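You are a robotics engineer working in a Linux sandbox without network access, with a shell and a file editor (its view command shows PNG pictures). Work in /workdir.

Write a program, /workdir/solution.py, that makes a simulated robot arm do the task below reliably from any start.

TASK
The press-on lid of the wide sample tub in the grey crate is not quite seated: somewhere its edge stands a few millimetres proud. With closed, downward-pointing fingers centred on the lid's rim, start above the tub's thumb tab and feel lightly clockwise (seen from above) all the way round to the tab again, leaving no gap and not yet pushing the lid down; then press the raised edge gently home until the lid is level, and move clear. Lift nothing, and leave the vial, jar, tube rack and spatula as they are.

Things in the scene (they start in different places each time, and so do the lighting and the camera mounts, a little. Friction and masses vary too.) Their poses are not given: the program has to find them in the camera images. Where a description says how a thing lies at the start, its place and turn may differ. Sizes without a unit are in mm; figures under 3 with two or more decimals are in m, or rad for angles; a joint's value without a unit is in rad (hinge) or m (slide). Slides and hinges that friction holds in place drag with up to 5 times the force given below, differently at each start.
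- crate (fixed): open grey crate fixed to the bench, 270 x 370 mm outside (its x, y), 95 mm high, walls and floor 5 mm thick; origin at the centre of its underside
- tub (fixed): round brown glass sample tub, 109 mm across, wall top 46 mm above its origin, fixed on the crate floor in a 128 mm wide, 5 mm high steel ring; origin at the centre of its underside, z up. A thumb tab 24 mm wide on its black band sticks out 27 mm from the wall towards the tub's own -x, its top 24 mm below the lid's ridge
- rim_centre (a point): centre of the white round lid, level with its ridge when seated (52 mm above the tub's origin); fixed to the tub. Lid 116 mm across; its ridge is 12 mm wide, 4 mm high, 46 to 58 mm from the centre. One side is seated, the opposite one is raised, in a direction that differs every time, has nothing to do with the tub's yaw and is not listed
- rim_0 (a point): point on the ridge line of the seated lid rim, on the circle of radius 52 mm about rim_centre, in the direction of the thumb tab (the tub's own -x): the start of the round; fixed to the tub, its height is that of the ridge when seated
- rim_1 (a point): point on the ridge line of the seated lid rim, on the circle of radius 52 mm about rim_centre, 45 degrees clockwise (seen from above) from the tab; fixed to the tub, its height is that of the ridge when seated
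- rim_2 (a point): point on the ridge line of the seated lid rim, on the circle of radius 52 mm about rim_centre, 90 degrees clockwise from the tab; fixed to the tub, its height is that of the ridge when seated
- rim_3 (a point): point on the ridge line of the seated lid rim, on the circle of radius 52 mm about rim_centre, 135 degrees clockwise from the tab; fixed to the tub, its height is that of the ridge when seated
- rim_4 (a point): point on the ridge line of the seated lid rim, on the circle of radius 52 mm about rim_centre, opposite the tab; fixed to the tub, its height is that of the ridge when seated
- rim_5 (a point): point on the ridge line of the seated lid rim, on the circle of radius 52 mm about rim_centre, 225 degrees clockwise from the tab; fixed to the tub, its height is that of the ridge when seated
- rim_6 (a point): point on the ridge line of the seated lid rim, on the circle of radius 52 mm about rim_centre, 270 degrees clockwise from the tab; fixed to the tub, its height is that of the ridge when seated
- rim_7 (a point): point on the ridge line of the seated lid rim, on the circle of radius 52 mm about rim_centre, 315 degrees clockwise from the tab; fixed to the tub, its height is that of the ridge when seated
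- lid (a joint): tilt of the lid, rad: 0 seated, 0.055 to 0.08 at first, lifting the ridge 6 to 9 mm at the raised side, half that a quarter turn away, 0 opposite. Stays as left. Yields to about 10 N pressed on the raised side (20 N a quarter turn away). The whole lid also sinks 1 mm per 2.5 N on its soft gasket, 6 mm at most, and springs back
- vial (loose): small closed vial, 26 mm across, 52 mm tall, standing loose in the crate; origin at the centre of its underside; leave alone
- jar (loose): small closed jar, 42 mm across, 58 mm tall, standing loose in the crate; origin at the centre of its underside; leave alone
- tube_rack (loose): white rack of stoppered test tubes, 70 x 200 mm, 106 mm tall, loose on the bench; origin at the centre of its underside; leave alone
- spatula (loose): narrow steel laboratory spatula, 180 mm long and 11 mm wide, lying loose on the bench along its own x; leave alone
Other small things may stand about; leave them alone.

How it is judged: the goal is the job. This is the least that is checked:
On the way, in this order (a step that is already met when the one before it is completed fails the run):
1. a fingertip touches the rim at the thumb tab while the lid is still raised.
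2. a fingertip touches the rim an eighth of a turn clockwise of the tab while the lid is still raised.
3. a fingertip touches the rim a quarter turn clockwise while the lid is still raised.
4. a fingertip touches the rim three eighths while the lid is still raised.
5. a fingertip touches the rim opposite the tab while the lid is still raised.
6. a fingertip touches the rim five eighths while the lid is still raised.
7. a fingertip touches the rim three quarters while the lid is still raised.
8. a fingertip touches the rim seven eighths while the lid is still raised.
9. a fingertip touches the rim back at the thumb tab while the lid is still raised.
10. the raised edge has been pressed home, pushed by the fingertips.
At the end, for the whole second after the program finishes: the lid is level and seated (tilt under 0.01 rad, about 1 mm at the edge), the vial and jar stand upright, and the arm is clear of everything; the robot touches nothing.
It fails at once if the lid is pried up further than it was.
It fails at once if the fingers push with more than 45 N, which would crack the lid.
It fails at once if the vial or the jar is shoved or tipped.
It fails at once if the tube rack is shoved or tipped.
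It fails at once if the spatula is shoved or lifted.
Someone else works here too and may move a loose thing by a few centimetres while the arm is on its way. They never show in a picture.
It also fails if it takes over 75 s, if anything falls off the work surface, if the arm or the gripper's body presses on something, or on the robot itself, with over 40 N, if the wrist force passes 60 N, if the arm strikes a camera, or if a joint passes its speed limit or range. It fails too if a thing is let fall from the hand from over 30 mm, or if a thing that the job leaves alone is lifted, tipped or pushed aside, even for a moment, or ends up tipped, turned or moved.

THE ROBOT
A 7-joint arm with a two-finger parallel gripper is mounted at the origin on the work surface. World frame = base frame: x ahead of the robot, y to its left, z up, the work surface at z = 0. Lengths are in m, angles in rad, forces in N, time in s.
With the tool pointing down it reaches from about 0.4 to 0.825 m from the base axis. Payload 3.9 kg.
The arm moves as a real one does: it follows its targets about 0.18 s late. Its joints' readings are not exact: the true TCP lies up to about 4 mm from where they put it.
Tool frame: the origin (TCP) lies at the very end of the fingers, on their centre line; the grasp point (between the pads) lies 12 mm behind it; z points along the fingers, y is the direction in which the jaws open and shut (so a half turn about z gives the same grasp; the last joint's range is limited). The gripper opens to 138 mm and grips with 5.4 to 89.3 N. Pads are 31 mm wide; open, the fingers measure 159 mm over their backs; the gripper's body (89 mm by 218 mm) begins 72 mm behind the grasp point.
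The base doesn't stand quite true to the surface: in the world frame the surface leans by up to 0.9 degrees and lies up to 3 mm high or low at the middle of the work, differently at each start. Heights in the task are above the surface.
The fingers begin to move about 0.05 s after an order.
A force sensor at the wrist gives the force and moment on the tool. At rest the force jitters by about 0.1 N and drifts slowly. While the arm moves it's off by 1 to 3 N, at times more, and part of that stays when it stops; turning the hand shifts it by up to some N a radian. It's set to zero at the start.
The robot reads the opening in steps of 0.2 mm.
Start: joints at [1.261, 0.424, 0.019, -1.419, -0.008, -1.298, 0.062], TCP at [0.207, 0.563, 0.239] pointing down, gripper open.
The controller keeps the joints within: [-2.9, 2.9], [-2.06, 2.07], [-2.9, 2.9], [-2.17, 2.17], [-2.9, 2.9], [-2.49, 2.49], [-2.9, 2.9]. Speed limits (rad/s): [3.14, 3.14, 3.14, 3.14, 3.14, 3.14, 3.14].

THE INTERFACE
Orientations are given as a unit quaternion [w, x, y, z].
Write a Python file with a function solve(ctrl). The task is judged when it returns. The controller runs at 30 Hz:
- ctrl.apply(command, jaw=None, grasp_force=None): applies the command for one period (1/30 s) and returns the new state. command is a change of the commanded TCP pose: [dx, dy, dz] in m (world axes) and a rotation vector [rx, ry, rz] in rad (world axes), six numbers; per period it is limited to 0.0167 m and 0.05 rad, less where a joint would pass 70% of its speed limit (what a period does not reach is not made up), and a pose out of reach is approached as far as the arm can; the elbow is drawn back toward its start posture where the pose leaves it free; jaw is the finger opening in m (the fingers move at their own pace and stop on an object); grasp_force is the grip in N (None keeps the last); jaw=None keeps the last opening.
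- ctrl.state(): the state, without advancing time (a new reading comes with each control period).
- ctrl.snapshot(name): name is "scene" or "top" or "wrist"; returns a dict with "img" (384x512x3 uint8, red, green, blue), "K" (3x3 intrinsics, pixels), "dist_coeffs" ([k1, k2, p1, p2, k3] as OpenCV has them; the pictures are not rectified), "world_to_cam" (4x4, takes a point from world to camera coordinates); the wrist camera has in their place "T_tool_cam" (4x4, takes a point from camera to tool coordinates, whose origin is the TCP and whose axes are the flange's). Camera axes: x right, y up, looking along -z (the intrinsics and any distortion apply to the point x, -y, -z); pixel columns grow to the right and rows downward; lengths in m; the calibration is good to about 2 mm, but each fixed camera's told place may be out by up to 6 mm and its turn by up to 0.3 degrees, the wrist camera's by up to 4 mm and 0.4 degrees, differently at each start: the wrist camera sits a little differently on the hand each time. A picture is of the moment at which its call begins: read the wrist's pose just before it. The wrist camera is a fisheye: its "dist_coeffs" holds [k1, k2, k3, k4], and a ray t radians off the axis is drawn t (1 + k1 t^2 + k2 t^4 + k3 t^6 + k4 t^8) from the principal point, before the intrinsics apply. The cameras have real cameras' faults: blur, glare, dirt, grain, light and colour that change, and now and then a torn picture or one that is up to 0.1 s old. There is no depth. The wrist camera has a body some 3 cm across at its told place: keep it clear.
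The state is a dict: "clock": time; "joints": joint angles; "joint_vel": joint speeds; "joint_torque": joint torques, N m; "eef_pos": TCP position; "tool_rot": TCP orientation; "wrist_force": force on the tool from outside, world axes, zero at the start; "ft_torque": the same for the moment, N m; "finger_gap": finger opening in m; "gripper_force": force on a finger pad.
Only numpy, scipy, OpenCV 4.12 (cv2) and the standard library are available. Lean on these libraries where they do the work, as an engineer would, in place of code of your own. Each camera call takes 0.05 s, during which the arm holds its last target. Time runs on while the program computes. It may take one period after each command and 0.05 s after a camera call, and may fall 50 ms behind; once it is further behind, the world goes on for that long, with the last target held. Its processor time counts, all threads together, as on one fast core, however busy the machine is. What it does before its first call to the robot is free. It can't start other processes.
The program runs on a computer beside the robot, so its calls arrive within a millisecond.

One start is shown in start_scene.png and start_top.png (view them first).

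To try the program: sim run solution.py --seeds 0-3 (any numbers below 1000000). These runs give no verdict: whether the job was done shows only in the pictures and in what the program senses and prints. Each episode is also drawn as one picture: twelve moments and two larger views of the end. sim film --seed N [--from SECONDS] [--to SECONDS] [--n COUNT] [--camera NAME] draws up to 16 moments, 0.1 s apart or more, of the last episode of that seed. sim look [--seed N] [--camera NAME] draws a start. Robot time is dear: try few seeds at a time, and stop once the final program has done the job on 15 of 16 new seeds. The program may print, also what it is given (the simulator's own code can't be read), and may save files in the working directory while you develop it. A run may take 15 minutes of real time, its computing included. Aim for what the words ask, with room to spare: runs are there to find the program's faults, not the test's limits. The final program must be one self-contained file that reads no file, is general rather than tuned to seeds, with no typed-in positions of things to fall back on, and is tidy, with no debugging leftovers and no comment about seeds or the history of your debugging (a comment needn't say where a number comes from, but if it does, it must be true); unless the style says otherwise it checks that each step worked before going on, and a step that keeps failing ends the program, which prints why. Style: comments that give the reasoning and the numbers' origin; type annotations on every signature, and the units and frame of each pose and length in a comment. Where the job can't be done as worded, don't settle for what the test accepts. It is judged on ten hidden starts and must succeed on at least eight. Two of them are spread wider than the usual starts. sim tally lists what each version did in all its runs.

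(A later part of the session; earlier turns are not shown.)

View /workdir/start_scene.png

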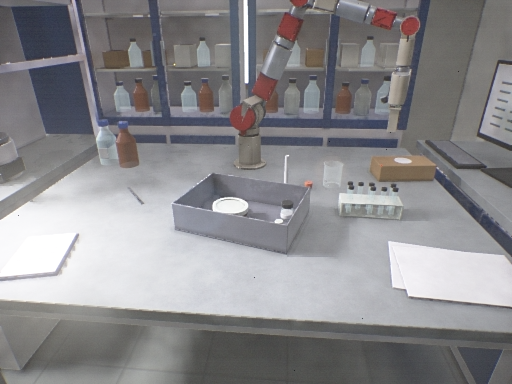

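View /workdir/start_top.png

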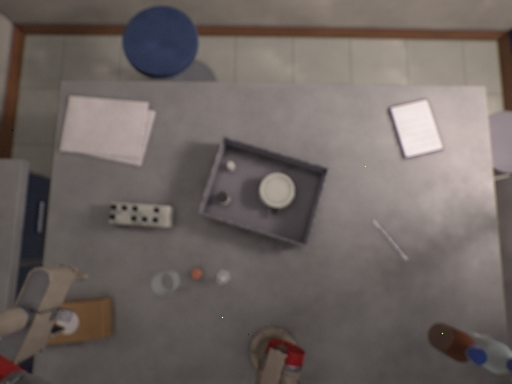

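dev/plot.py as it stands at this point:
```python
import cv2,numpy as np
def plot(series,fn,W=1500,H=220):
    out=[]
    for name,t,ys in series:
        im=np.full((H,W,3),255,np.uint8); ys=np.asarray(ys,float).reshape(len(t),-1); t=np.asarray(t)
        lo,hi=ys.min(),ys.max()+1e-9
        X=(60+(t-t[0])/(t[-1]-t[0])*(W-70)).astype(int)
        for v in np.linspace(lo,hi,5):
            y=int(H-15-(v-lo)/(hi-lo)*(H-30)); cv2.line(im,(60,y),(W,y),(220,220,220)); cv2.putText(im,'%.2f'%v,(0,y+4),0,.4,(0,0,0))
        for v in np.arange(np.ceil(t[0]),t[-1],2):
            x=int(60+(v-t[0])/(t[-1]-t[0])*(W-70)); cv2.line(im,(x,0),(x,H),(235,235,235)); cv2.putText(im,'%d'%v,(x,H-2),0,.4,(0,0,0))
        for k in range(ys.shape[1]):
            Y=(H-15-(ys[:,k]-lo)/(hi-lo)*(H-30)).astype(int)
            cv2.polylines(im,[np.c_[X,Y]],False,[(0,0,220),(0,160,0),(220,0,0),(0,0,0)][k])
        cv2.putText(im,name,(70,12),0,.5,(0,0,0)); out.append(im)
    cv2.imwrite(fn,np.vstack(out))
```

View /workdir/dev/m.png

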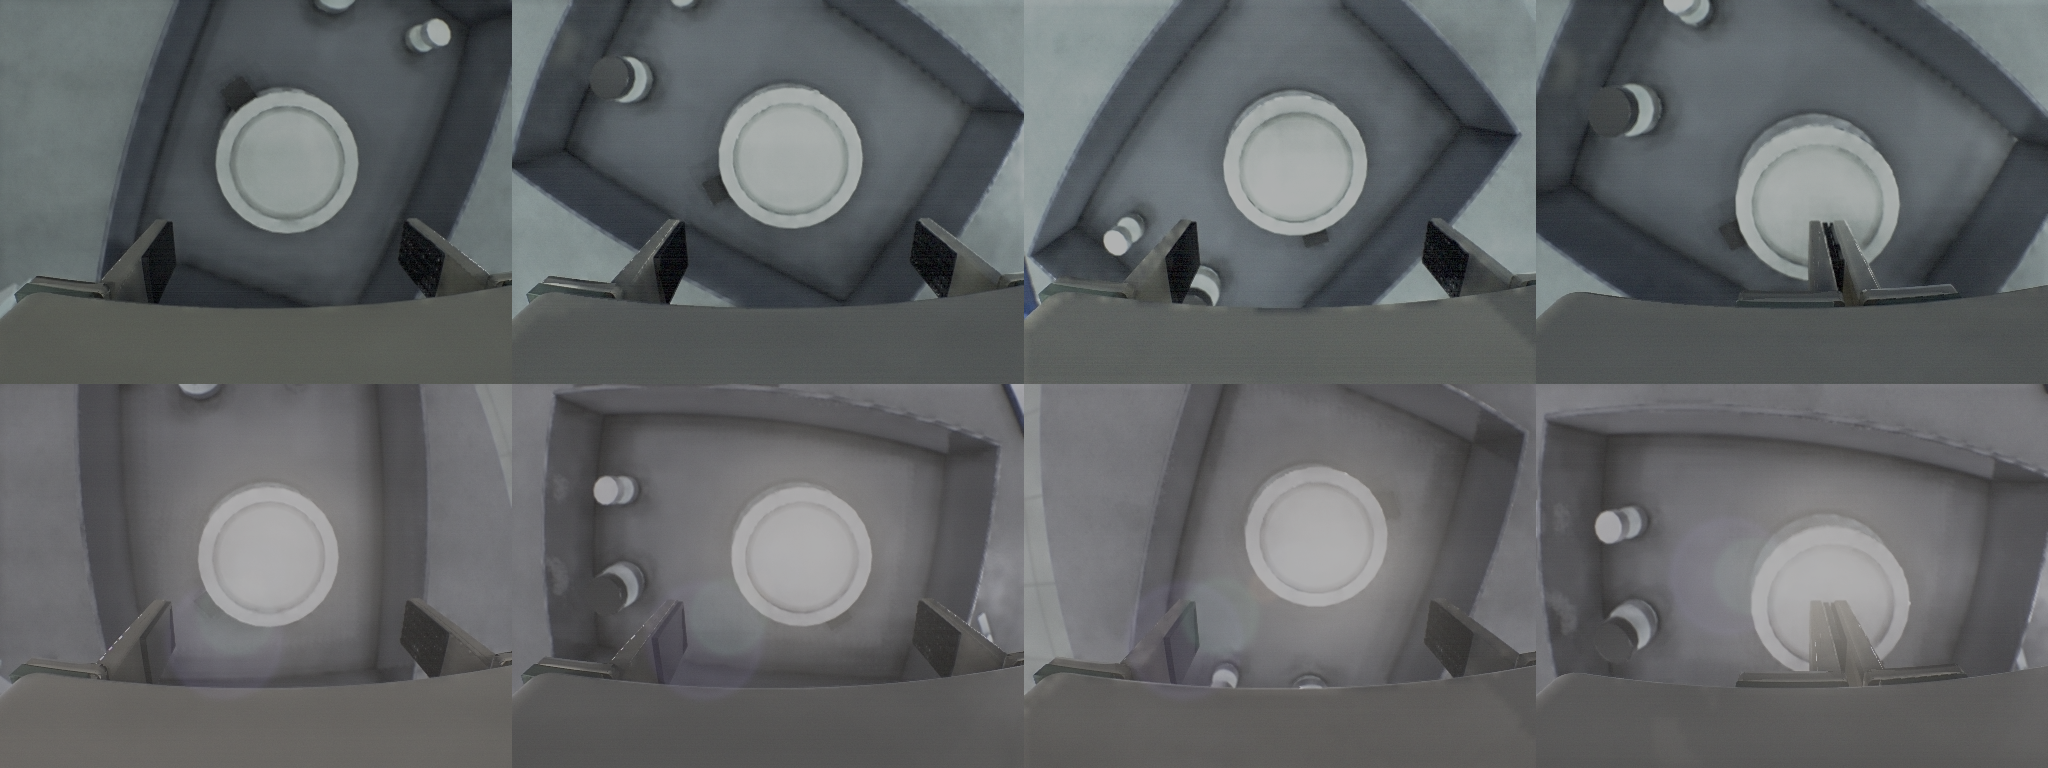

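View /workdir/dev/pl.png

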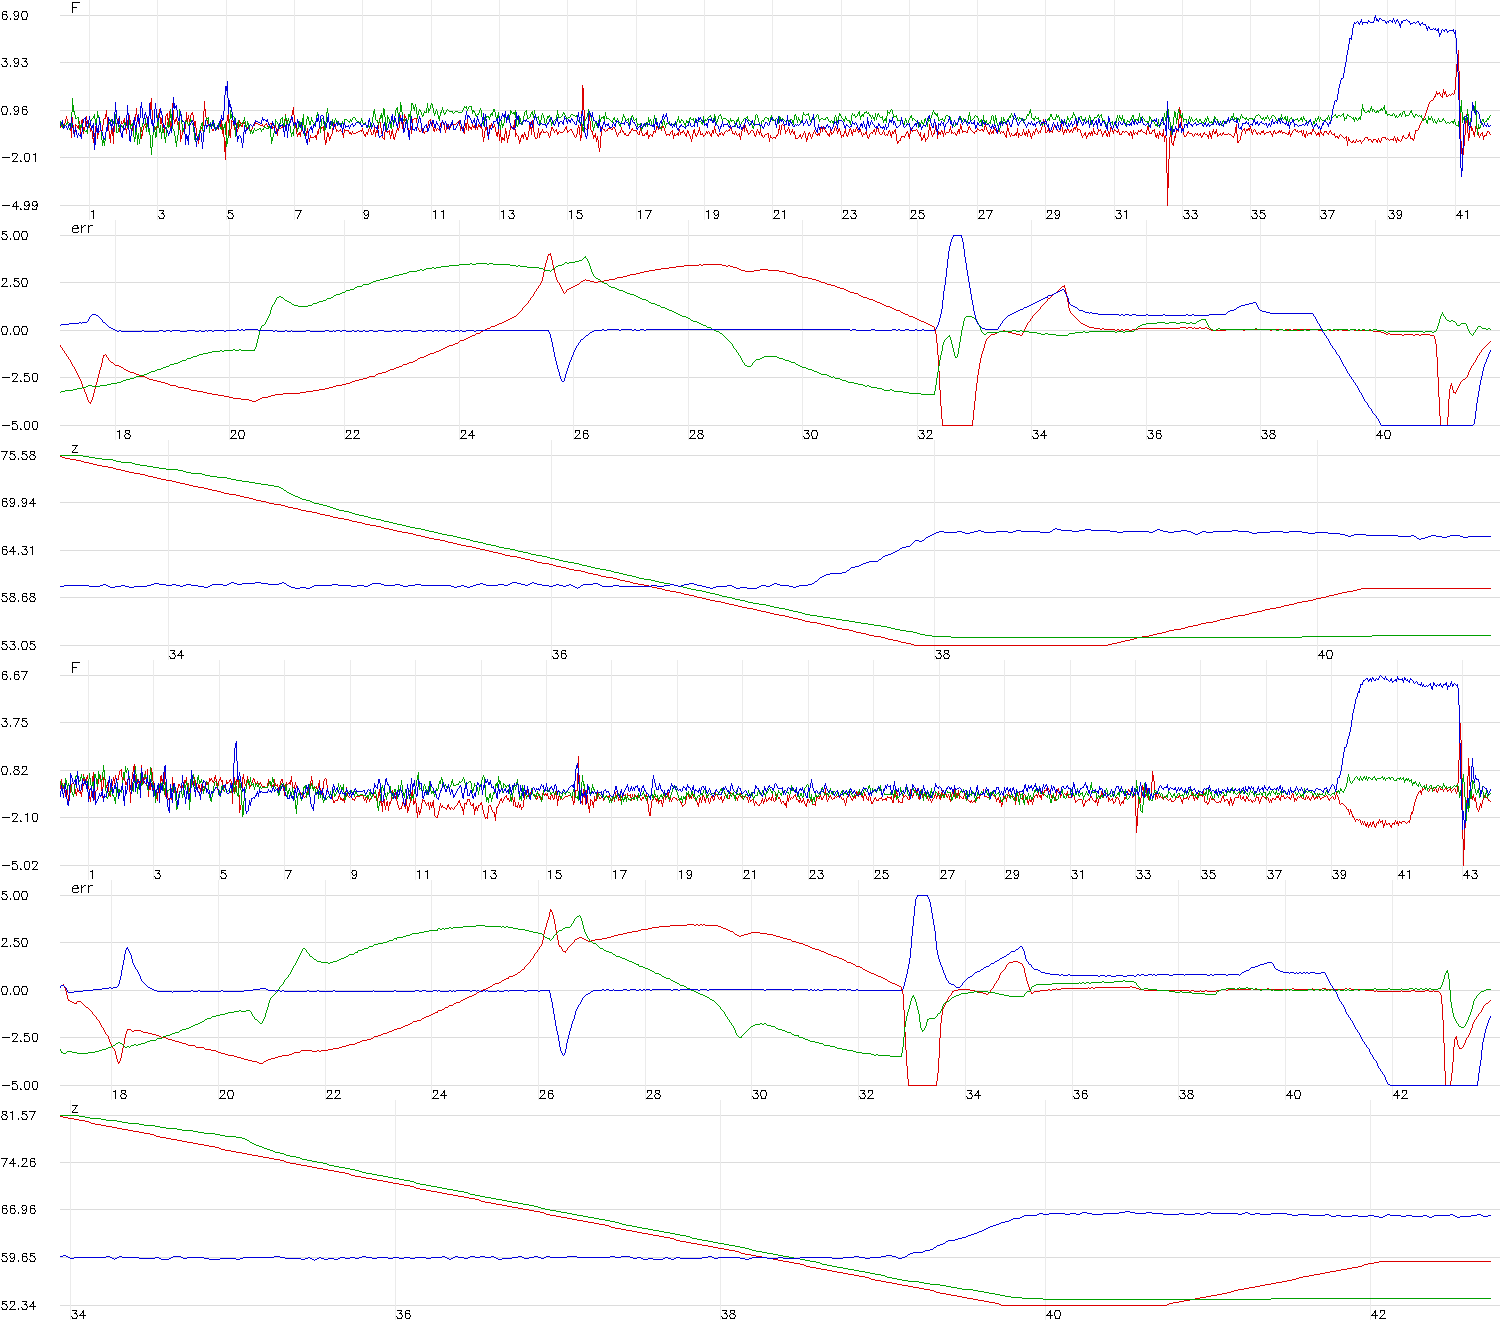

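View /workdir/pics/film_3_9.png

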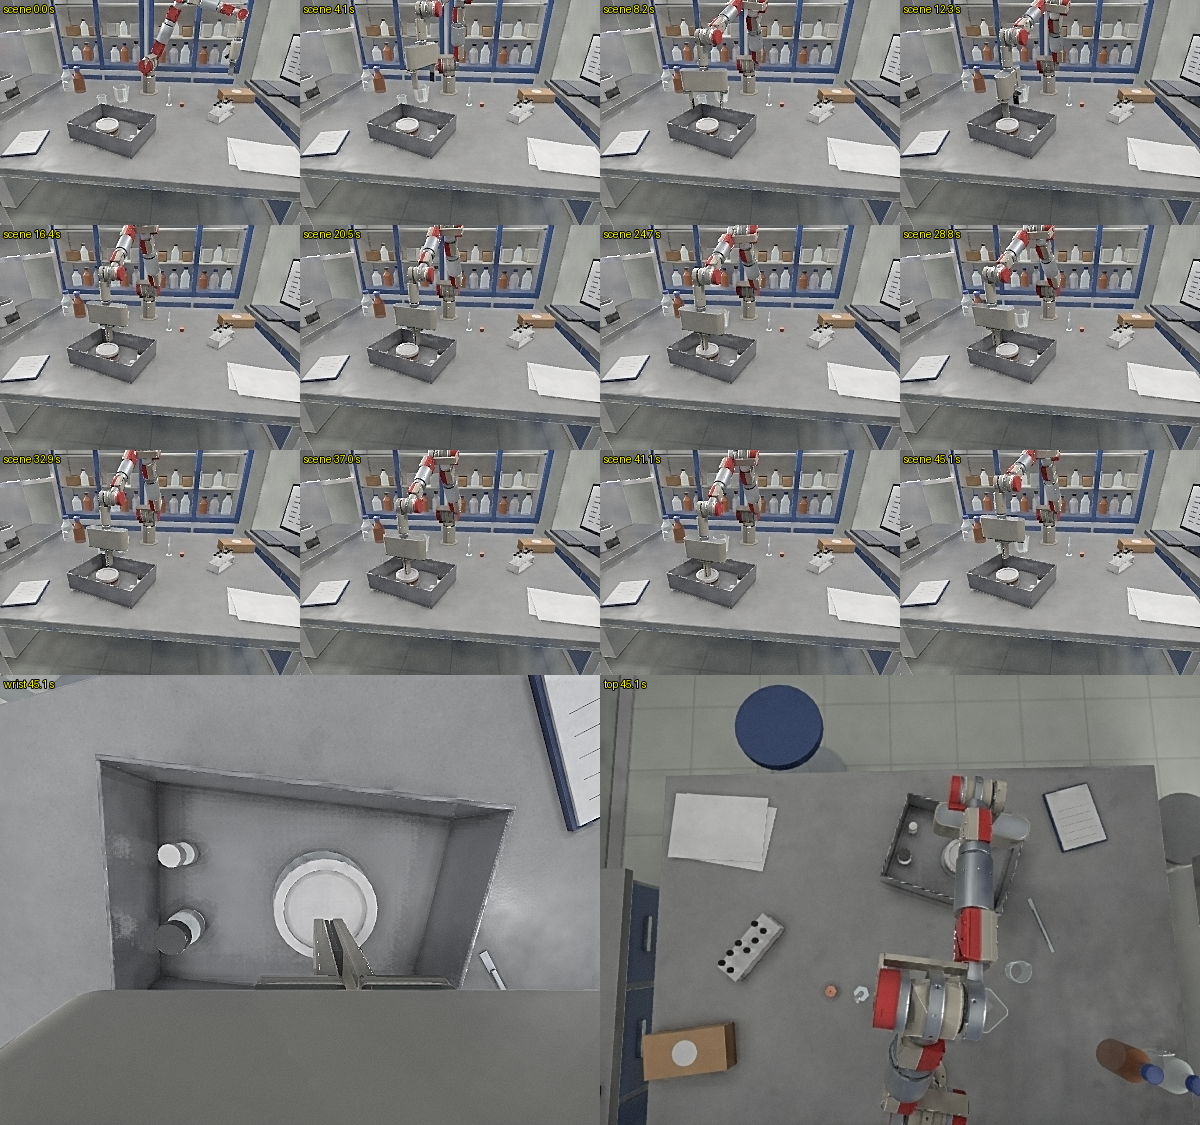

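```bash
cd /workdir; python3 - <<'E'
import pickle,glob,cv2,numpy as np,sys
sys.path.insert(0,'dev'); from plot import plot
D=pickle.load(open('dev/p1_594_-87.pkl','rb'))
L=[l for l in D['log'] if 15<l[2]['clock']<41.5]; t=[l[2]['clock'] for l in L]
S=[]
g=lambda k:np.array([l[2][k] for l in L])
v=g('joint_vel');tq=g('joint_torque');q=g('joints')
dq=np.gradient(q,axis=0)*30
S.append(('dq 1,3,5',t,np.clip(dq[:,[1,3,5]],-.15,.15)))
S.append(('dq 0,2,4,6',t,np.clip(dq[:,[0,2,4,6]],-.1,.1)))
for j in (0,1,3,5): S.append(('tq%d'%j,t,tq[:,j]))
e=np.array([l[2]['eef_pos']-l[1] for l in L])*1e3
S.append(('err',t,np.clip(e-np.median(e,0),-7,7)))
plot(S,'dev/pl.png',W=1800,H=200)
np.set_printoptions(precision=5,suppress=True,linewidth=200)
for l in L:
    if 24.8<l[2]['clock']<26.3 : print('%.2f'%l[2]['clock'],l[2]['joints'][[1,3,5]],l[2]['joint_vel'][[1,3,5]],l[2]['joint_torque'][[1,3,5]].round(2),(l[2]['eef_pos']*1e3).round(2))
E
```

View /workdir/dev/pl.png

```text
24.83 [ 0.64483 -1.45855 -1.03855] [-0.00126 -0.00133 -0.00076] [-24.14  17.81  -0.69] [647.05 -96.03  85.52]
24.87 [ 0.64485 -1.45857 -1.03854] [-0.00183  0.00116  0.00026] [-24.18  17.78  -0.7 ] [646.95 -96.7   85.51]
24.90 [ 0.64482 -1.45856 -1.03855] [ 0.00033  0.00054 -0.00226] [-24.3   17.71  -0.67] [646.85 -97.38  85.53]
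24.93 [ 0.64483 -1.45854 -1.03855] [ 0.00115 -0.00222 -0.0004 ] [-24.46  17.6   -0.66] [646.76 -98.05  85.53]
24.97 [ 0.64484 -1.45855 -1.03859] [ 0.00395 -0.00281 -0.00136] [-24.67  17.44  -0.63] [646.64 -98.72  85.52]
25.00 [ 0.64486 -1.45856 -1.0386 ] [-0.00119  0.00049  0.00086] [-24.92  17.23  -0.59] [646.52 -99.4   85.5 ]
25.03 [ 0.64485 -1.45855 -1.03856] [ 0.00089 -0.0003  -0.00034] [-25.22  16.99  -0.54] [ 646.44 -100.05   85.51]
25.07 [ 0.64484 -1.45856 -1.03856] [-0.00027 -0.00122  0.00265] [-25.58  16.69  -0.51] [ 646.33 -100.73   85.51]
25.10 [ 0.64484 -1.45857 -1.03856] [ 0.00024 -0.00273 -0.00145] [-25.97  16.35  -0.47] [ 646.22 -101.39   85.51]
25.13 [ 0.64482 -1.45854 -1.03855] [ 0.0004  -0.00144  0.00037] [-26.48  15.9   -0.37] [ 646.15 -102.04   85.54]
25.17 [ 0.64484 -1.45856 -1.03854] [-0.00051  0.00116 -0.00017] [-27.02  15.44  -0.3 ] [ 646.02 -102.7    85.52]
25.20 [ 0.64485 -1.45857 -1.03857] [-0.00114  0.0014  -0.00321] [-27.66  14.91  -0.21] [ 645.9  -103.38   85.5 ]
25.23 [ 0.64482 -1.45857 -1.03859] [ 0.00078 -0.00271 -0.0005 ] [-28.35  14.27  -0.12] [ 645.8  -104.     85.52]
25.27 [ 0.64486 -1.45856 -1.03856] [0.00022 0.00017 0.00091] [-29.14  13.58   0.  ] [ 645.7  -104.66   85.5 ]
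25.30 [ 0.64482 -1.45856 -1.03858] [0.0013  0.00226 0.00135] [-30.    12.8    0.13] [ 645.6  -105.28   85.53]
25.33 [ 0.64485 -1.45857 -1.03855] [0.00207 0.00065 0.00013] [-30.97  11.95   0.26] [ 645.5  -105.92   85.51]
25.37 [ 0.64483 -1.45856 -1.03853] [ 0.00043  0.00112 -0.00211] [-32.03  11.     0.42] [ 645.41 -106.56   85.52]
25.40 [ 0.64482 -1.45857 -1.03855] [-0.00001  0.00188 -0.0014 ] [-33.19   9.96   0.59] [ 645.29 -107.21   85.53]
25.43 [ 0.64485 -1.45856 -1.03854] [ 0.00205 -0.0008  -0.0025 ] [-34.44   8.82   0.79] [ 645.19 -107.83   85.51]
25.47 [ 0.64482 -1.45858 -1.03813] [0.00176 0.00282 0.01449] [-35.82   7.59   0.63] [ 645.21 -108.52   85.52]
25.50 [ 0.64486 -1.45854 -1.03753] [-0.00048  0.00025  0.01908] [-37.3    6.26   0.58] [ 645.33 -109.16   85.51]
25.53 [ 0.64483 -1.45854 -1.03707] [-0.00024 -0.00031  0.01146] [-38.88   4.81   0.61] [ 645.38 -109.78   85.53]
25.57 [ 0.64479 -1.45862 -1.03662] [-0.00126 -0.01048  0.0278 ] [-40.61   4.79   0.6 ] [ 645.4  -110.39   85.53]
25.60 [ 0.64475 -1.45941 -1.03588] [-0.00135 -0.02891  0.00281] [-42.4    4.62   0.5 ] [ 645.12 -111.02   85.28]
25.63 [ 0.64479 -1.46068 -1.03578] [ 0.00323 -0.0441   0.00198] [-44.32   5.02   0.58] [ 644.35 -111.52   84.81]
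25.67 [ 0.64487 -1.46211 -1.03553] [-0.00006 -0.0424   0.01092] [-46.41   5.25   0.61] [ 643.54 -112.05   84.26]
25.70 [ 0.64489 -1.46347 -1.03517] [-0.00125 -0.03892  0.00955] [-48.64   5.29   0.63] [ 642.81 -112.55   83.76]
25.73 [ 0.64482 -1.46461 -1.03479] [-0.00344 -0.02978  0.01426] [-51.03   5.13   0.63] [ 642.23 -113.08   83.41]
25.77 [ 0.64478 -1.46569 -1.03424] [-0.00452 -0.03631  0.02093] [-51.2    5.07   0.56] [ 641.72 -113.65   83.07]
25.80 [ 0.64444 -1.46694 -1.03387] [-0.01663 -0.03537  0.00569] [-51.82   5.3    0.61] [ 641.11 -114.17   82.85]
25.83 [ 0.64373 -1.46812 -1.03362] [-0.02595 -0.03084  0.01019] [-51.3    5.37   0.64] [ 640.56 -114.67   82.9 ]
25.87 [ 0.64286 -1.46906 -1.03317] [-0.03002 -0.02329  0.0141 ] [-50.81   5.16   0.6 ] [ 640.23 -115.21   83.14]
25.90 [ 0.64187 -1.46997 -1.03266] [-0.03276 -0.02678  0.01511] [-50.46   5.03   0.59] [ 639.94 -115.78   83.46]
25.93 [ 0.6409  -1.4709  -1.03224] [-0.0295  -0.02804  0.0134 ] [-50.23   5.05   0.6 ] [ 639.62 -116.32   83.77]
25.97 [ 0.63992 -1.47187 -1.03186] [-0.0276  -0.03021  0.01203] [-50.2    5.06   0.6 ] [ 639.26 -116.84   84.07]
26.00 [ 0.63901 -1.47286 -1.03141] [-0.02796 -0.0302   0.01205] [-50.2    5.06   0.59] [ 638.91 -117.36   84.32]
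26.03 [ 0.63814 -1.47385 -1.03096] [-0.02592 -0.0272   0.01233] [-50.14   5.06   0.61] [ 638.55 -117.88   84.54]
26.07 [ 0.63733 -1.47485 -1.03055] [-0.02455 -0.03004  0.01127] [-50.1    5.06   0.61] [ 638.16 -118.38   84.72]
26.10 [ 0.63652 -1.47586 -1.03009] [-0.02339 -0.03152  0.01439] [-50.07   5.05   0.6 ] [ 637.78 -118.89   84.89]
26.13 [ 0.63578 -1.47684 -1.02965] [-0.02062 -0.03107  0.01437] [-50.05   5.07   0.61] [ 637.4  -119.4    85.03]
26.17 [ 0.63506 -1.47786 -1.02916] [-0.02013 -0.03111  0.01352] [-50.01   5.04   0.61] [ 637.02 -119.78   85.12]
26.20 [ 0.63435 -1.47889 -1.02863] [-0.02044 -0.03235  0.01339] [-50.1    5.05   0.58] [ 636.63 -120.19   85.22]
26.23 [ 0.63368 -1.47999 -1.02818] [-0.01971 -0.02803  0.01338] [-50.04   5.09   0.59] [ 636.12 -120.79   85.29]
26.27 [ 0.63305 -1.48105 -1.02771] [-0.02105 -0.03077  0.01663] [-49.99   5.06   0.6 ] [ 635.62 -121.47   85.34]
```

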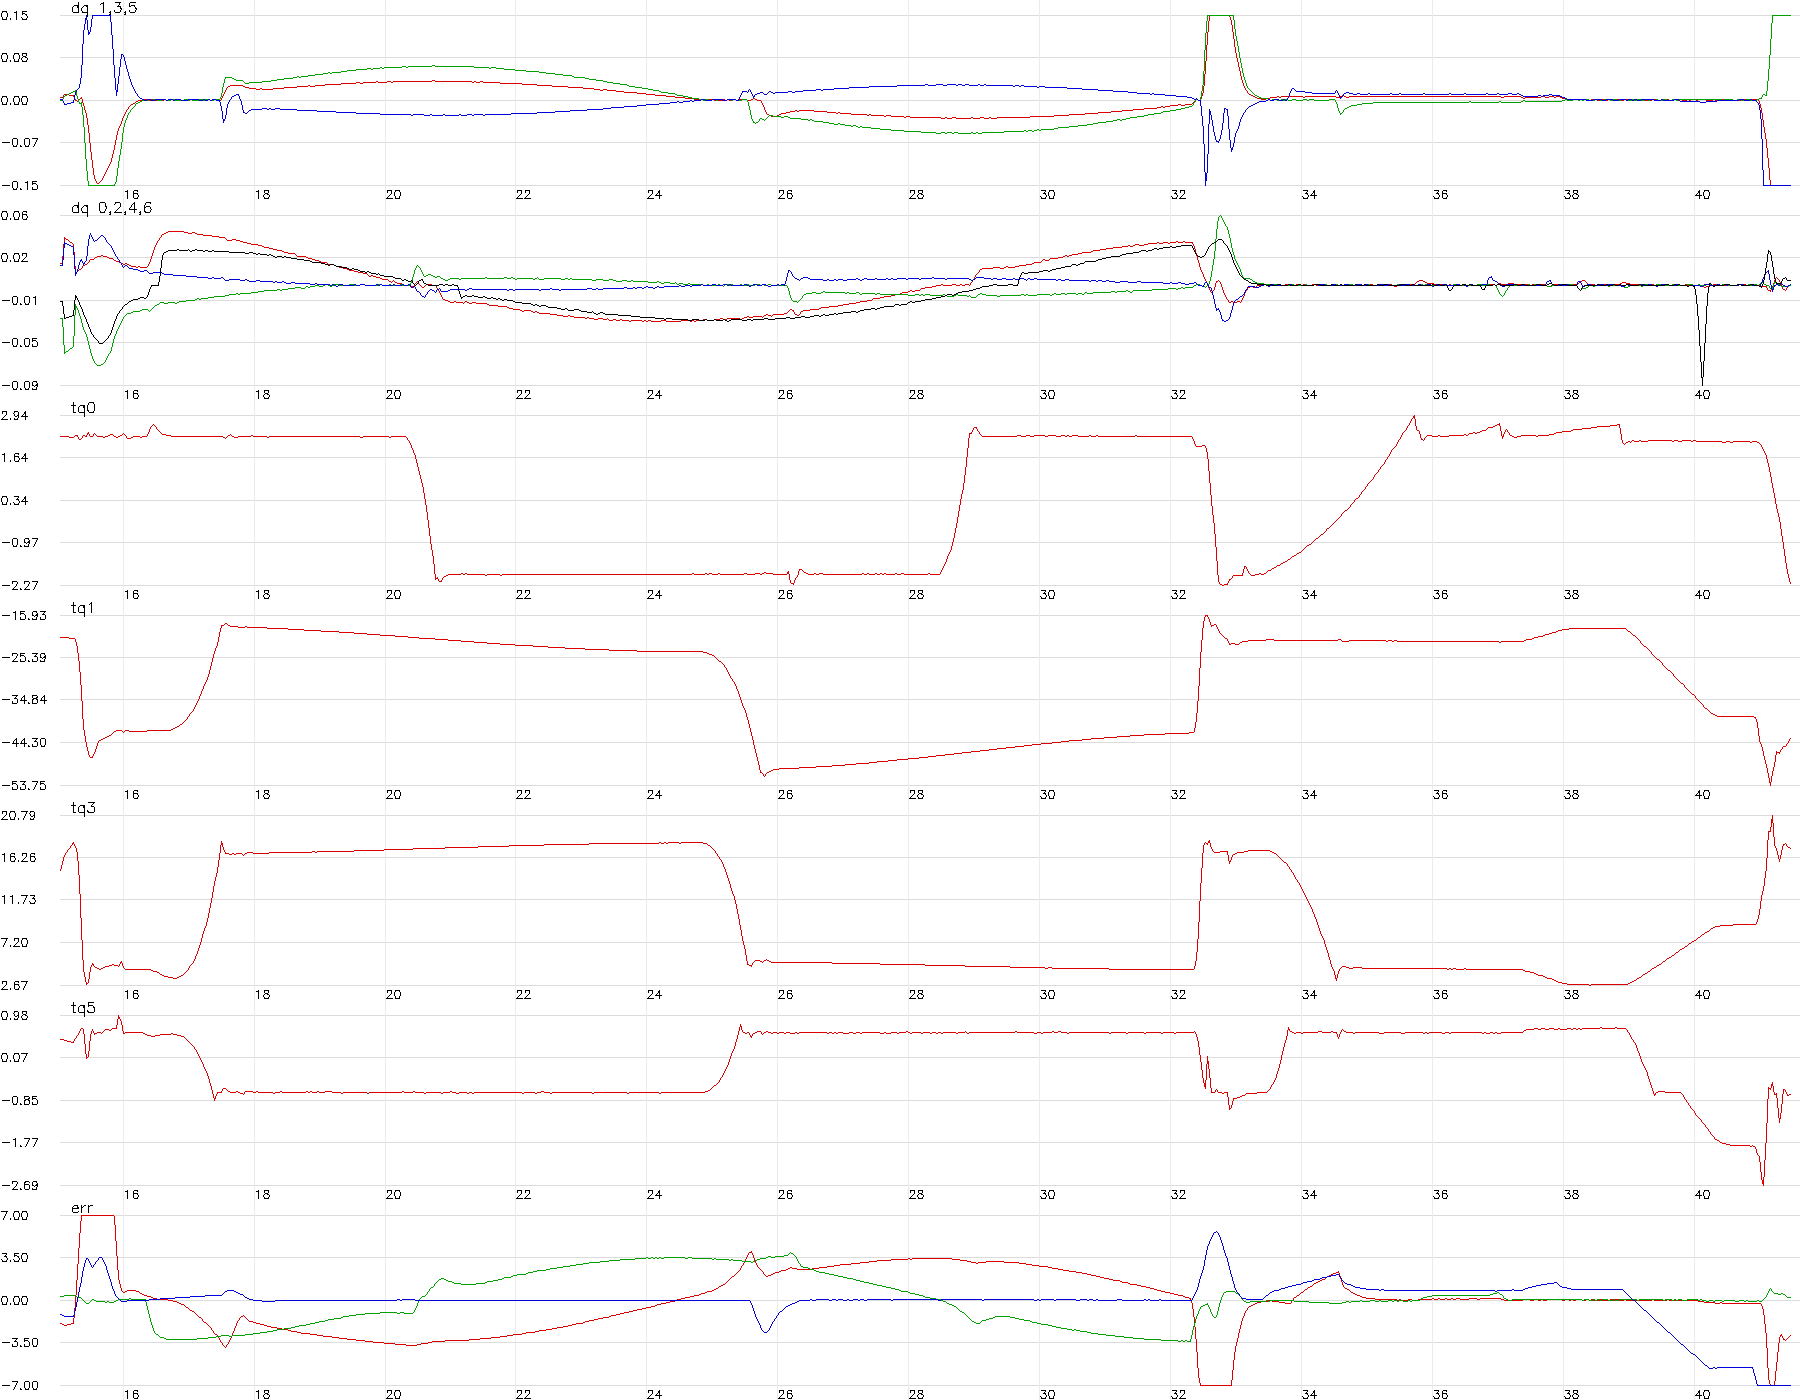

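```bash
cd /workdir; cat > dev/kin.py <<'E'
import pickle,glob,numpy as np
from scipy.spatial.transform import Rotation as Rot
from scipy.optimize import least_squares
def fk(q,P,sg):
    q=np.atleast_2d(q); R=Rot.identity(len(q)); p=np.zeros((len(q),3))
    for j,ax in enumerate('zyzyzyz'):
        p=p+R.apply(P[j]); R=R*Rot.from_euler(ax,sg[j]*q[:,j:j+1])
    return p+R.apply(P[7]),R
if __name__=='__main__':
    np.set_printoptions(precision=4,suppress=True,linewidth=200)
    L=sum([pickle.load(open(f,'rb'))['log'][::5] for f in glob.glob('dev/p1_*.pkl')],[])
    q=np.array([l[2]['joints'] for l in L]);p=np.array([l[2]['eef_pos'] for l in L]);R=Rot.from_quat([np.roll(l[2]['tool_rot'],-1) for l in L])
    import itertools
    best=min(((np.std((fk(q,np.zeros((8,3)),s)[1].inv()*R).as_matrix(),0).sum(),s) for s in itertools.product([1,-1],repeat=7)))
    print(best); sg=best[1]; print((fk(q,np.zeros((8,3)),sg)[1].inv()*R).as_matrix()[0])
    r=least_squares(lambda x:np.r_[(fk(q,x.reshape(8,3),sg)[0]-p).ravel(),1e-4*x],np.zeros(24)); print(r.x.reshape(8,3),np.std(r.fun))
E
python3 dev/kin.py
```

```text
(np.float64(7.013876571817306e-16), (1, 1, 1, -1, 1, -1, 1))
[[-1. -0. -0.]
 [ 0. -1.  0.]
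 [-0.  0.  1.]]
[[-0.     -0.      0.1169]
 [ 0.      0.0328  0.1169]
 [-0.      0.0328  0.2509]
 [ 0.     -0.0285  0.251 ]
 [-0.     -0.0285  0.2031]
 [ 0.     -0.0207  0.2031]
 [ 0.     -0.0207  0.1714]
 [-0.     -0.      0.1714]] 1.3857003384613942e-06
```

```bash
cd /workdir; cat >> dev/kin.py <<'E'
LINKS=np.array([[0,0,.2338],[0,.0656,0],[0,0,.5019],[0,-.057,0],[0,0,.4062],[0,-.0414,0],[0,0,0],[0,0,.3428]])
def jac(q):
    R=np.eye(3);p=np.zeros(3);A=[];O=[]
    for j,ax in enumerate(np.array([[0,0,1],[0,1,0],[0,0,1],[0,-1,0],[0,0,1],[0,-1,0],[0,0,1.]])):
        p=p+R@LINKS[j]; A.append(R@ax);O.append(p); R=R@Rot.from_rotvec(ax*q[j]).as_matrix()
    p=p+R@LINKS[7]; A=np.array(A)
    return np.vstack([np.cross(A,p-np.array(O)).T,A.T]),p
E
python3 - <<'E'
import pickle,glob,cv2,numpy as np,sys
sys.path.insert(0,'dev'); from plot import plot; from kin import *
np.set_printoptions(precision=4,suppress=True,linewidth=200)
S=[]
for f in sorted(glob.glob('dev/p1_*.pkl')):
    D=pickle.load(open(f,'rb'))
    L=[l for l in D['log'] if 16.9<l[2]['clock']][:-40]; t=np.array([l[2]['clock'] for l in L])
    g=lambda k:np.array([l[2][k] for l in L])
    q=g('joints');tq=g('joint_torque');p=g('eef_pos');c=np.array([l[1] for l in L]);R=Rot.from_quat(np.roll(g('tool_rot'),-1,1))
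    air=np.array([l[0]=='air' for l in L])
    print(jac(q[0])[1]-p[0]); print(jac(q[0])[0]); print(np.linalg.pinv(jac(q[0])[0]))
    Rm=Rot.from_quat(np.median(R[air].as_quat(),0))
    best=[]
    for d in (0,1,2,3,4):
      for a in (1,.5,.35,.25,.2,.17):
        cf=c.copy()
        for i in range(1,len(c)): cf[i]=cf[i-1]+a*(c[max(i-d,0)]-cf[i-1])
        ex=cf-p; ex-=np.median(ex[air],0)
        best.append((np.median(np.abs(ex[air])),d,a,ex))
    best.sort(key=lambda b:b[0]); print([b[:3] for b in best[:4]])
    ex=best[0][3]; er=(Rm*R.inv()).as_rotvec()
    e=np.array([np.linalg.pinv(jac(q[i])[0])@np.r_[ex[i],er[i]] for i in range(len(q))])
    m=(t>t[air][-1]+1)&(t<t[-1]-.5)
    S.append(('e 1 3 5 mrad',t[m],e[m][:,[1,3,5]]*1e3)); S.append(('tq, Fz',t[m],np.c_[tq[m][:,[1,3,5]]-tq[m][0,[1,3,5]],g('wrist_force')[m,2]]))
    m=(t>t[air][0]+7)&(t<t[air][0]+11)
    S.append(('e 1 3 5 mrad',t[m],e[m][:,[1,3,5]]*1e3))
    for j in (1,3,5):
        st=np.abs(np.gradient(q[:,j]))<4e-5
        for nm,mm in (('air',air&st),('up',np.array([l[0]=='up' for l in L])&st)):
            i=np.where(mm[1:]&mm[:-1])[0]+1
            A=np.c_[e[i,j]-e[i-1,j],e[i,j]/30,np.ones(len(i))/30]; x=np.linalg.lstsq(A,tq[i,j]-tq[i-1,j],rcond=None)[0]
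            print(j,nm,len(i),x,np.std(A@x-(tq[i,j]-tq[i-1,j])))
plot(S,'dev/pl.png')
E
```

View /workdir/dev/pl.png

```text
[ 0.0001  0.     -0.0001]
[[ 0.0801 -0.1475  0.1356  0.5919 -0.0065  0.3419  0.    ]
 [ 0.5446  0.0137  0.5465 -0.0498  0.2699 -0.0243 -0.    ]
 [-0.     -0.5497 -0.0433  0.3193 -0.034   0.0002  0.    ]
 [ 0.      0.0926  0.4546 -0.0804  0.7826 -0.071   0.    ]
 [ 0.      0.9957 -0.0423 -0.9967 -0.0593 -0.9975 -0.0058]
 [ 1.      0.      0.8897 -0.0063 -0.6197  0.0057 -1.    ]]
[[-0.1101  1.7268 -0.0359 -0.9817 -0.0196 -0.1728]
 [ 1.5228 -0.2447 -1.2621 -0.0009  0.5258 -0.0394]
 [ 0.3752  0.118   0.0468  0.4967  0.1036  0.2368]
 [ 2.6483 -0.4125  0.9684  0.1709  0.9034 -0.0503]
 [-0.2285 -0.0679  0.0193  0.9848 -0.1544 -0.1367]
 [-1.1306  0.1561 -2.2305 -0.2446 -1.3765  0.0141]
 [ 0.3423  1.8774 -0.0251 -1.1526  0.1547 -0.877 ]]
[(np.float64(3.390739436664146e-05), 2, 0.25), (np.float64(3.748659047636549e-05), 1, 0.2), (np.float64(4.257026858967006e-05), 4, 0.5), (np.float64(6.83945457276014e-05), 0, 0.17)]
1 air 39 [ 2460.3676 10418.3324    -0.0226] 0.07172440905299256
1 up 39 [788.5503 215.1938  -9.4753] 0.032251015544411996
3 air 36 [1468.268  3918.8412    0.2428] 0.03099855784074066
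3 up 37 [184.9628 240.9966   3.5013] 0.021634915432102646
5 air 36 [ 1107.117  -1714.0891    -0.1153] 0.056192598308737025
5 up 23 [ 510.7971 -927.5871    1.5242] 0.0276014063869408
[ 0.0001  0.     -0.0001]
[[ 0.1472 -0.1389  0.1938  0.5484  0.0186  0.3394  0.    ]
 [ 0.6093  0.0314  0.5735 -0.1059  0.288  -0.0483  0.    ]
 [-0.     -0.6268 -0.041   0.3466 -0.0373  0.0027 -0.    ]
 [ 0.      0.2207  0.5353 -0.168   0.8354 -0.141   0.0066]
 [ 0.      0.9754 -0.1211 -0.9852 -0.1234 -0.99   -0.0091]
 [ 1.      0.      0.836  -0.0351 -0.5356  0.0081 -0.9999]]
[[ 0.0885  1.5634 -0.0708 -0.8733  0.072  -0.1656]
 [ 1.5866 -0.3895 -1.0759  0.0599  0.5501 -0.0374]
 [ 0.4038 -0.0009  0.1089  0.516   0.0747  0.2432]
 [ 2.8921 -0.7067  0.9752  0.2635  0.9891 -0.0549]
 [-0.3243  0.0003  0.0647  0.8494 -0.238  -0.1476]
 [-1.3283  0.305  -2.0513 -0.3638 -1.4338  0.0145]
 [ 0.4876  1.5899 -0.0653 -0.9091  0.2156 -0.8813]]
[(np.float64(3.785716791748772e-05), 2, 0.25), (np.float64(4.252799496189119e-05), 1, 0.2), (np.float64(4.424823236082176e-05), 4, 0.5), (np.float64(7.237077278965387e-05), 0, 0.17)]
1 air 46 [2653.8327 9942.0327    0.2758] 0.0739199494615508
1 up 39 [863.8059  27.0674  -8.1103] 0.028971554684100124
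3 air 45 [ 911.5642 5934.6138   -0.1157] 0.05923433288188266
3 up 31 [466.615  143.7177   2.5603] 0.014835019480802214
5 air 36 [ 202.7725 2450.573     0.0905] 0.01236829430713978
5 up 27 [ 444.9382 -546.9939    0.1824] 0.021565603475511234
```

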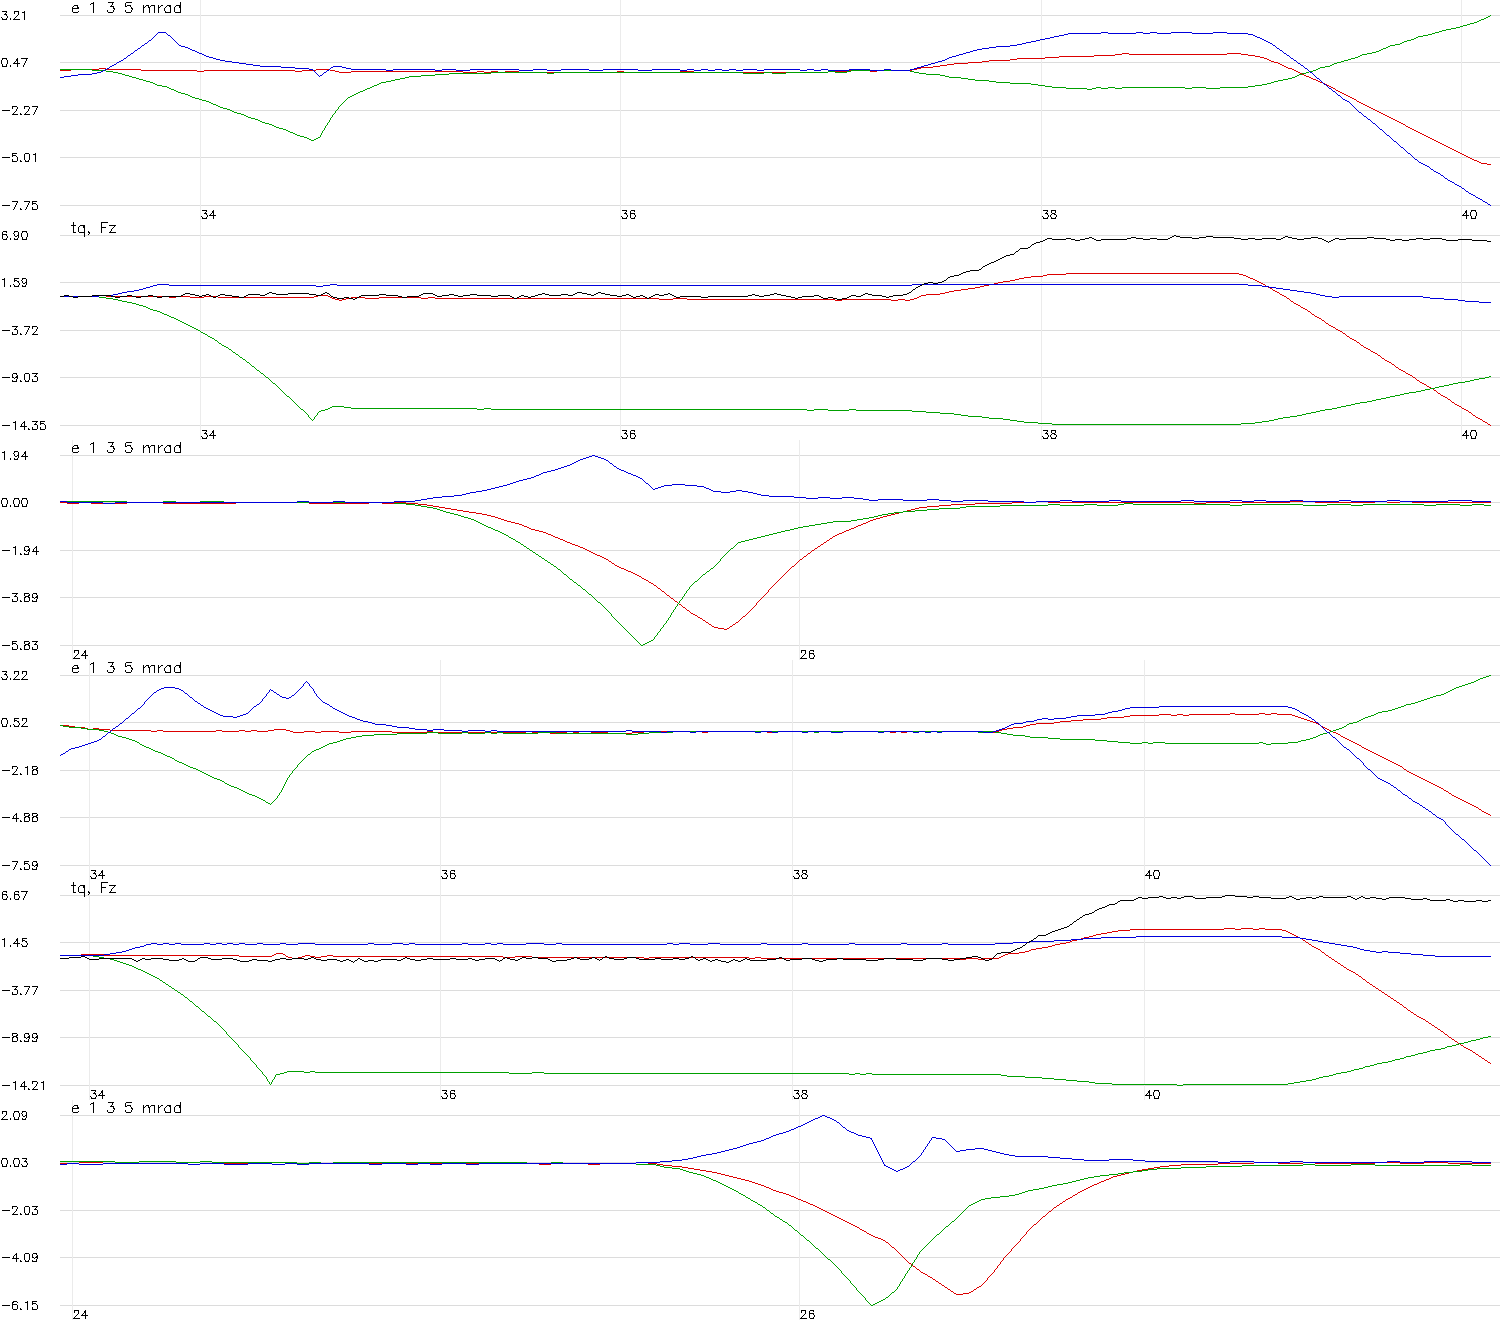

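```bash
cd /workdir; python3 - <<'E'
import pickle,glob,cv2,numpy as np,sys
sys.path.insert(0,'dev'); from plot import plot; from kin import *
np.set_printoptions(precision=3,suppress=True,linewidth=200)
rows=[]
for f in sorted(glob.glob('dev/p1_*.pkl')):
    D=pickle.load(open(f,'rb'))
    r=[]
    for v in D['views'][::2]:
        im=v[1]['img'][50:280,165:395].astype(float); m=np.median(im[:40],(0,1))
        r.append(cv2.resize(np.clip((im-m)*3+110,0,255).astype(np.uint8),None,fx=2.5,fy=2.5,interpolation=cv2.INTER_CUBIC))
    rows.append(np.hstack(r)[...,::-1])
    L=D['log']; t=np.array([l[2]['clock'] for l in L])
    g=lambda k:np.array([l[2][k] for l in L])
    q=g('joints');tq=g('joint_torque');p=g('eef_pos');c=np.array([l[1] for l in L]);R=Rot.from_quat(np.roll(g('tool_rot'),-1,1))
    tag=np.array([l[0] for l in L]); air=tag=='air'
    i=np.where(air)[0]
    for a,b in ((200,300),(130,355),(70,430)): print('band',tq[i[a]]-tq[i[b]],p[i[a]],p[i[b]])
    # contact stiffness: stuck joints during the lift
    i=np.where(tag=='up')[0]; a,b=i[0]-1,i[-1]+19
    J=jac(q[a])[0]; de=np.linalg.pinv(J)@np.r_[c[b]-c[a],0,0,0]-(q[b]-q[a]); print('kp',(tq[b]-tq[a])/de,de*1e3)
    y=(tq[a:b+1,1]-tq[a,1])/(tq[b,1]-tq[a,1])*40; print(np.diff(y))
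    print('dt',np.unique(np.diff(t).round(3)))
    print('air force sd',g('wrist_force')[air].std(0), g('ft_torque')[air].std(0))
cv2.imwrite('dev/m.png',np.vstack(rows))
E
```

View /workdir/dev/m.png

```text
band [-0.158 26.482  6.685 12.636 -1.742 -1.294 -0.008] [ 0.639 -0.06   0.085] [ 0.635 -0.123  0.085]
band [ 1.55  26.48   6.866 12.411 -1.673 -1.298  0.264] [ 0.599 -0.037  0.086] [ 0.602 -0.141  0.086]
band [-0.005 24.52   0.155 12.391 -0.004 -1.294  0.011] [ 0.561 -0.05   0.085] [ 0.556 -0.123  0.086]
kp [ -20.138 2378.818  451.095 1361.061  -84.126  215.866    0.044] [ -0.244  -8.259   0.358   4.68    0.147 -11.807   8.942]
[ 0.056  0.398  0.656  0.773  0.856  0.892  0.953  0.998  0.953  0.993  0.981  0.994  1.002  1.019  0.998  1.023  0.966  1.02   1.003  1.024  0.961  0.995  1.029  0.995  1.028  0.951  1.005  1.011
  0.995  1.003  1.004  0.977  0.978  1.016  1.009  1.015  0.971  1.014  0.983  0.995  0.92   0.563  0.395  0.233  0.108  0.116  0.053  0.024  0.054  0.005  0.023 -0.008  0.037 -0.015 -0.003  0.028
 -0.022  0.014 -0.019]
dt [0.033 0.133]
air force sd [0.213 0.23  0.207] [0.01  0.01  0.009]
band [ 0.022 28.561  6.73  12.893 -1.757 -1.293  0.014] [ 0.704 -0.119  0.091] [ 0.7   -0.181  0.091]
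band [ 3.6   28.814  6.736 12.626 -1.745 -1.288  0.279] [ 0.665 -0.095  0.091] [ 0.667 -0.199  0.092]
band [-0.11  26.715  0.152 12.64   0.009 -1.294  0.004] [ 0.627 -0.108  0.091] [ 0.622 -0.181  0.092]
kp [ 788.159 2365.598  884.833 1289.268  334.468  187.265   19.545] [ -0.375  -7.247   0.462   4.937   0.254 -11.544   0.265]
[ 0.046  0.404  0.65   0.768  0.874  0.921  0.969  0.958  0.959  0.985  1.005  1.013  0.995  0.969  1.016  1.025  0.988  1.022  0.979  0.96   1.014  1.034  0.979  1.018  1.01   0.984  1.015  0.99
  1.011  0.982  0.994  1.027  0.99   0.963  0.995  0.991  1.019  0.984  1.012  0.999  0.908  0.585  0.356  0.188  0.172  0.119  0.046  0.046 -0.015  0.043  0.037 -0.006 -0.01   0.026 -0.002 -0.034
  0.034  0.001 -0.006]
dt [0.033 0.133]
air force sd [0.238 0.219 0.212] [0.009 0.01  0.009]
```

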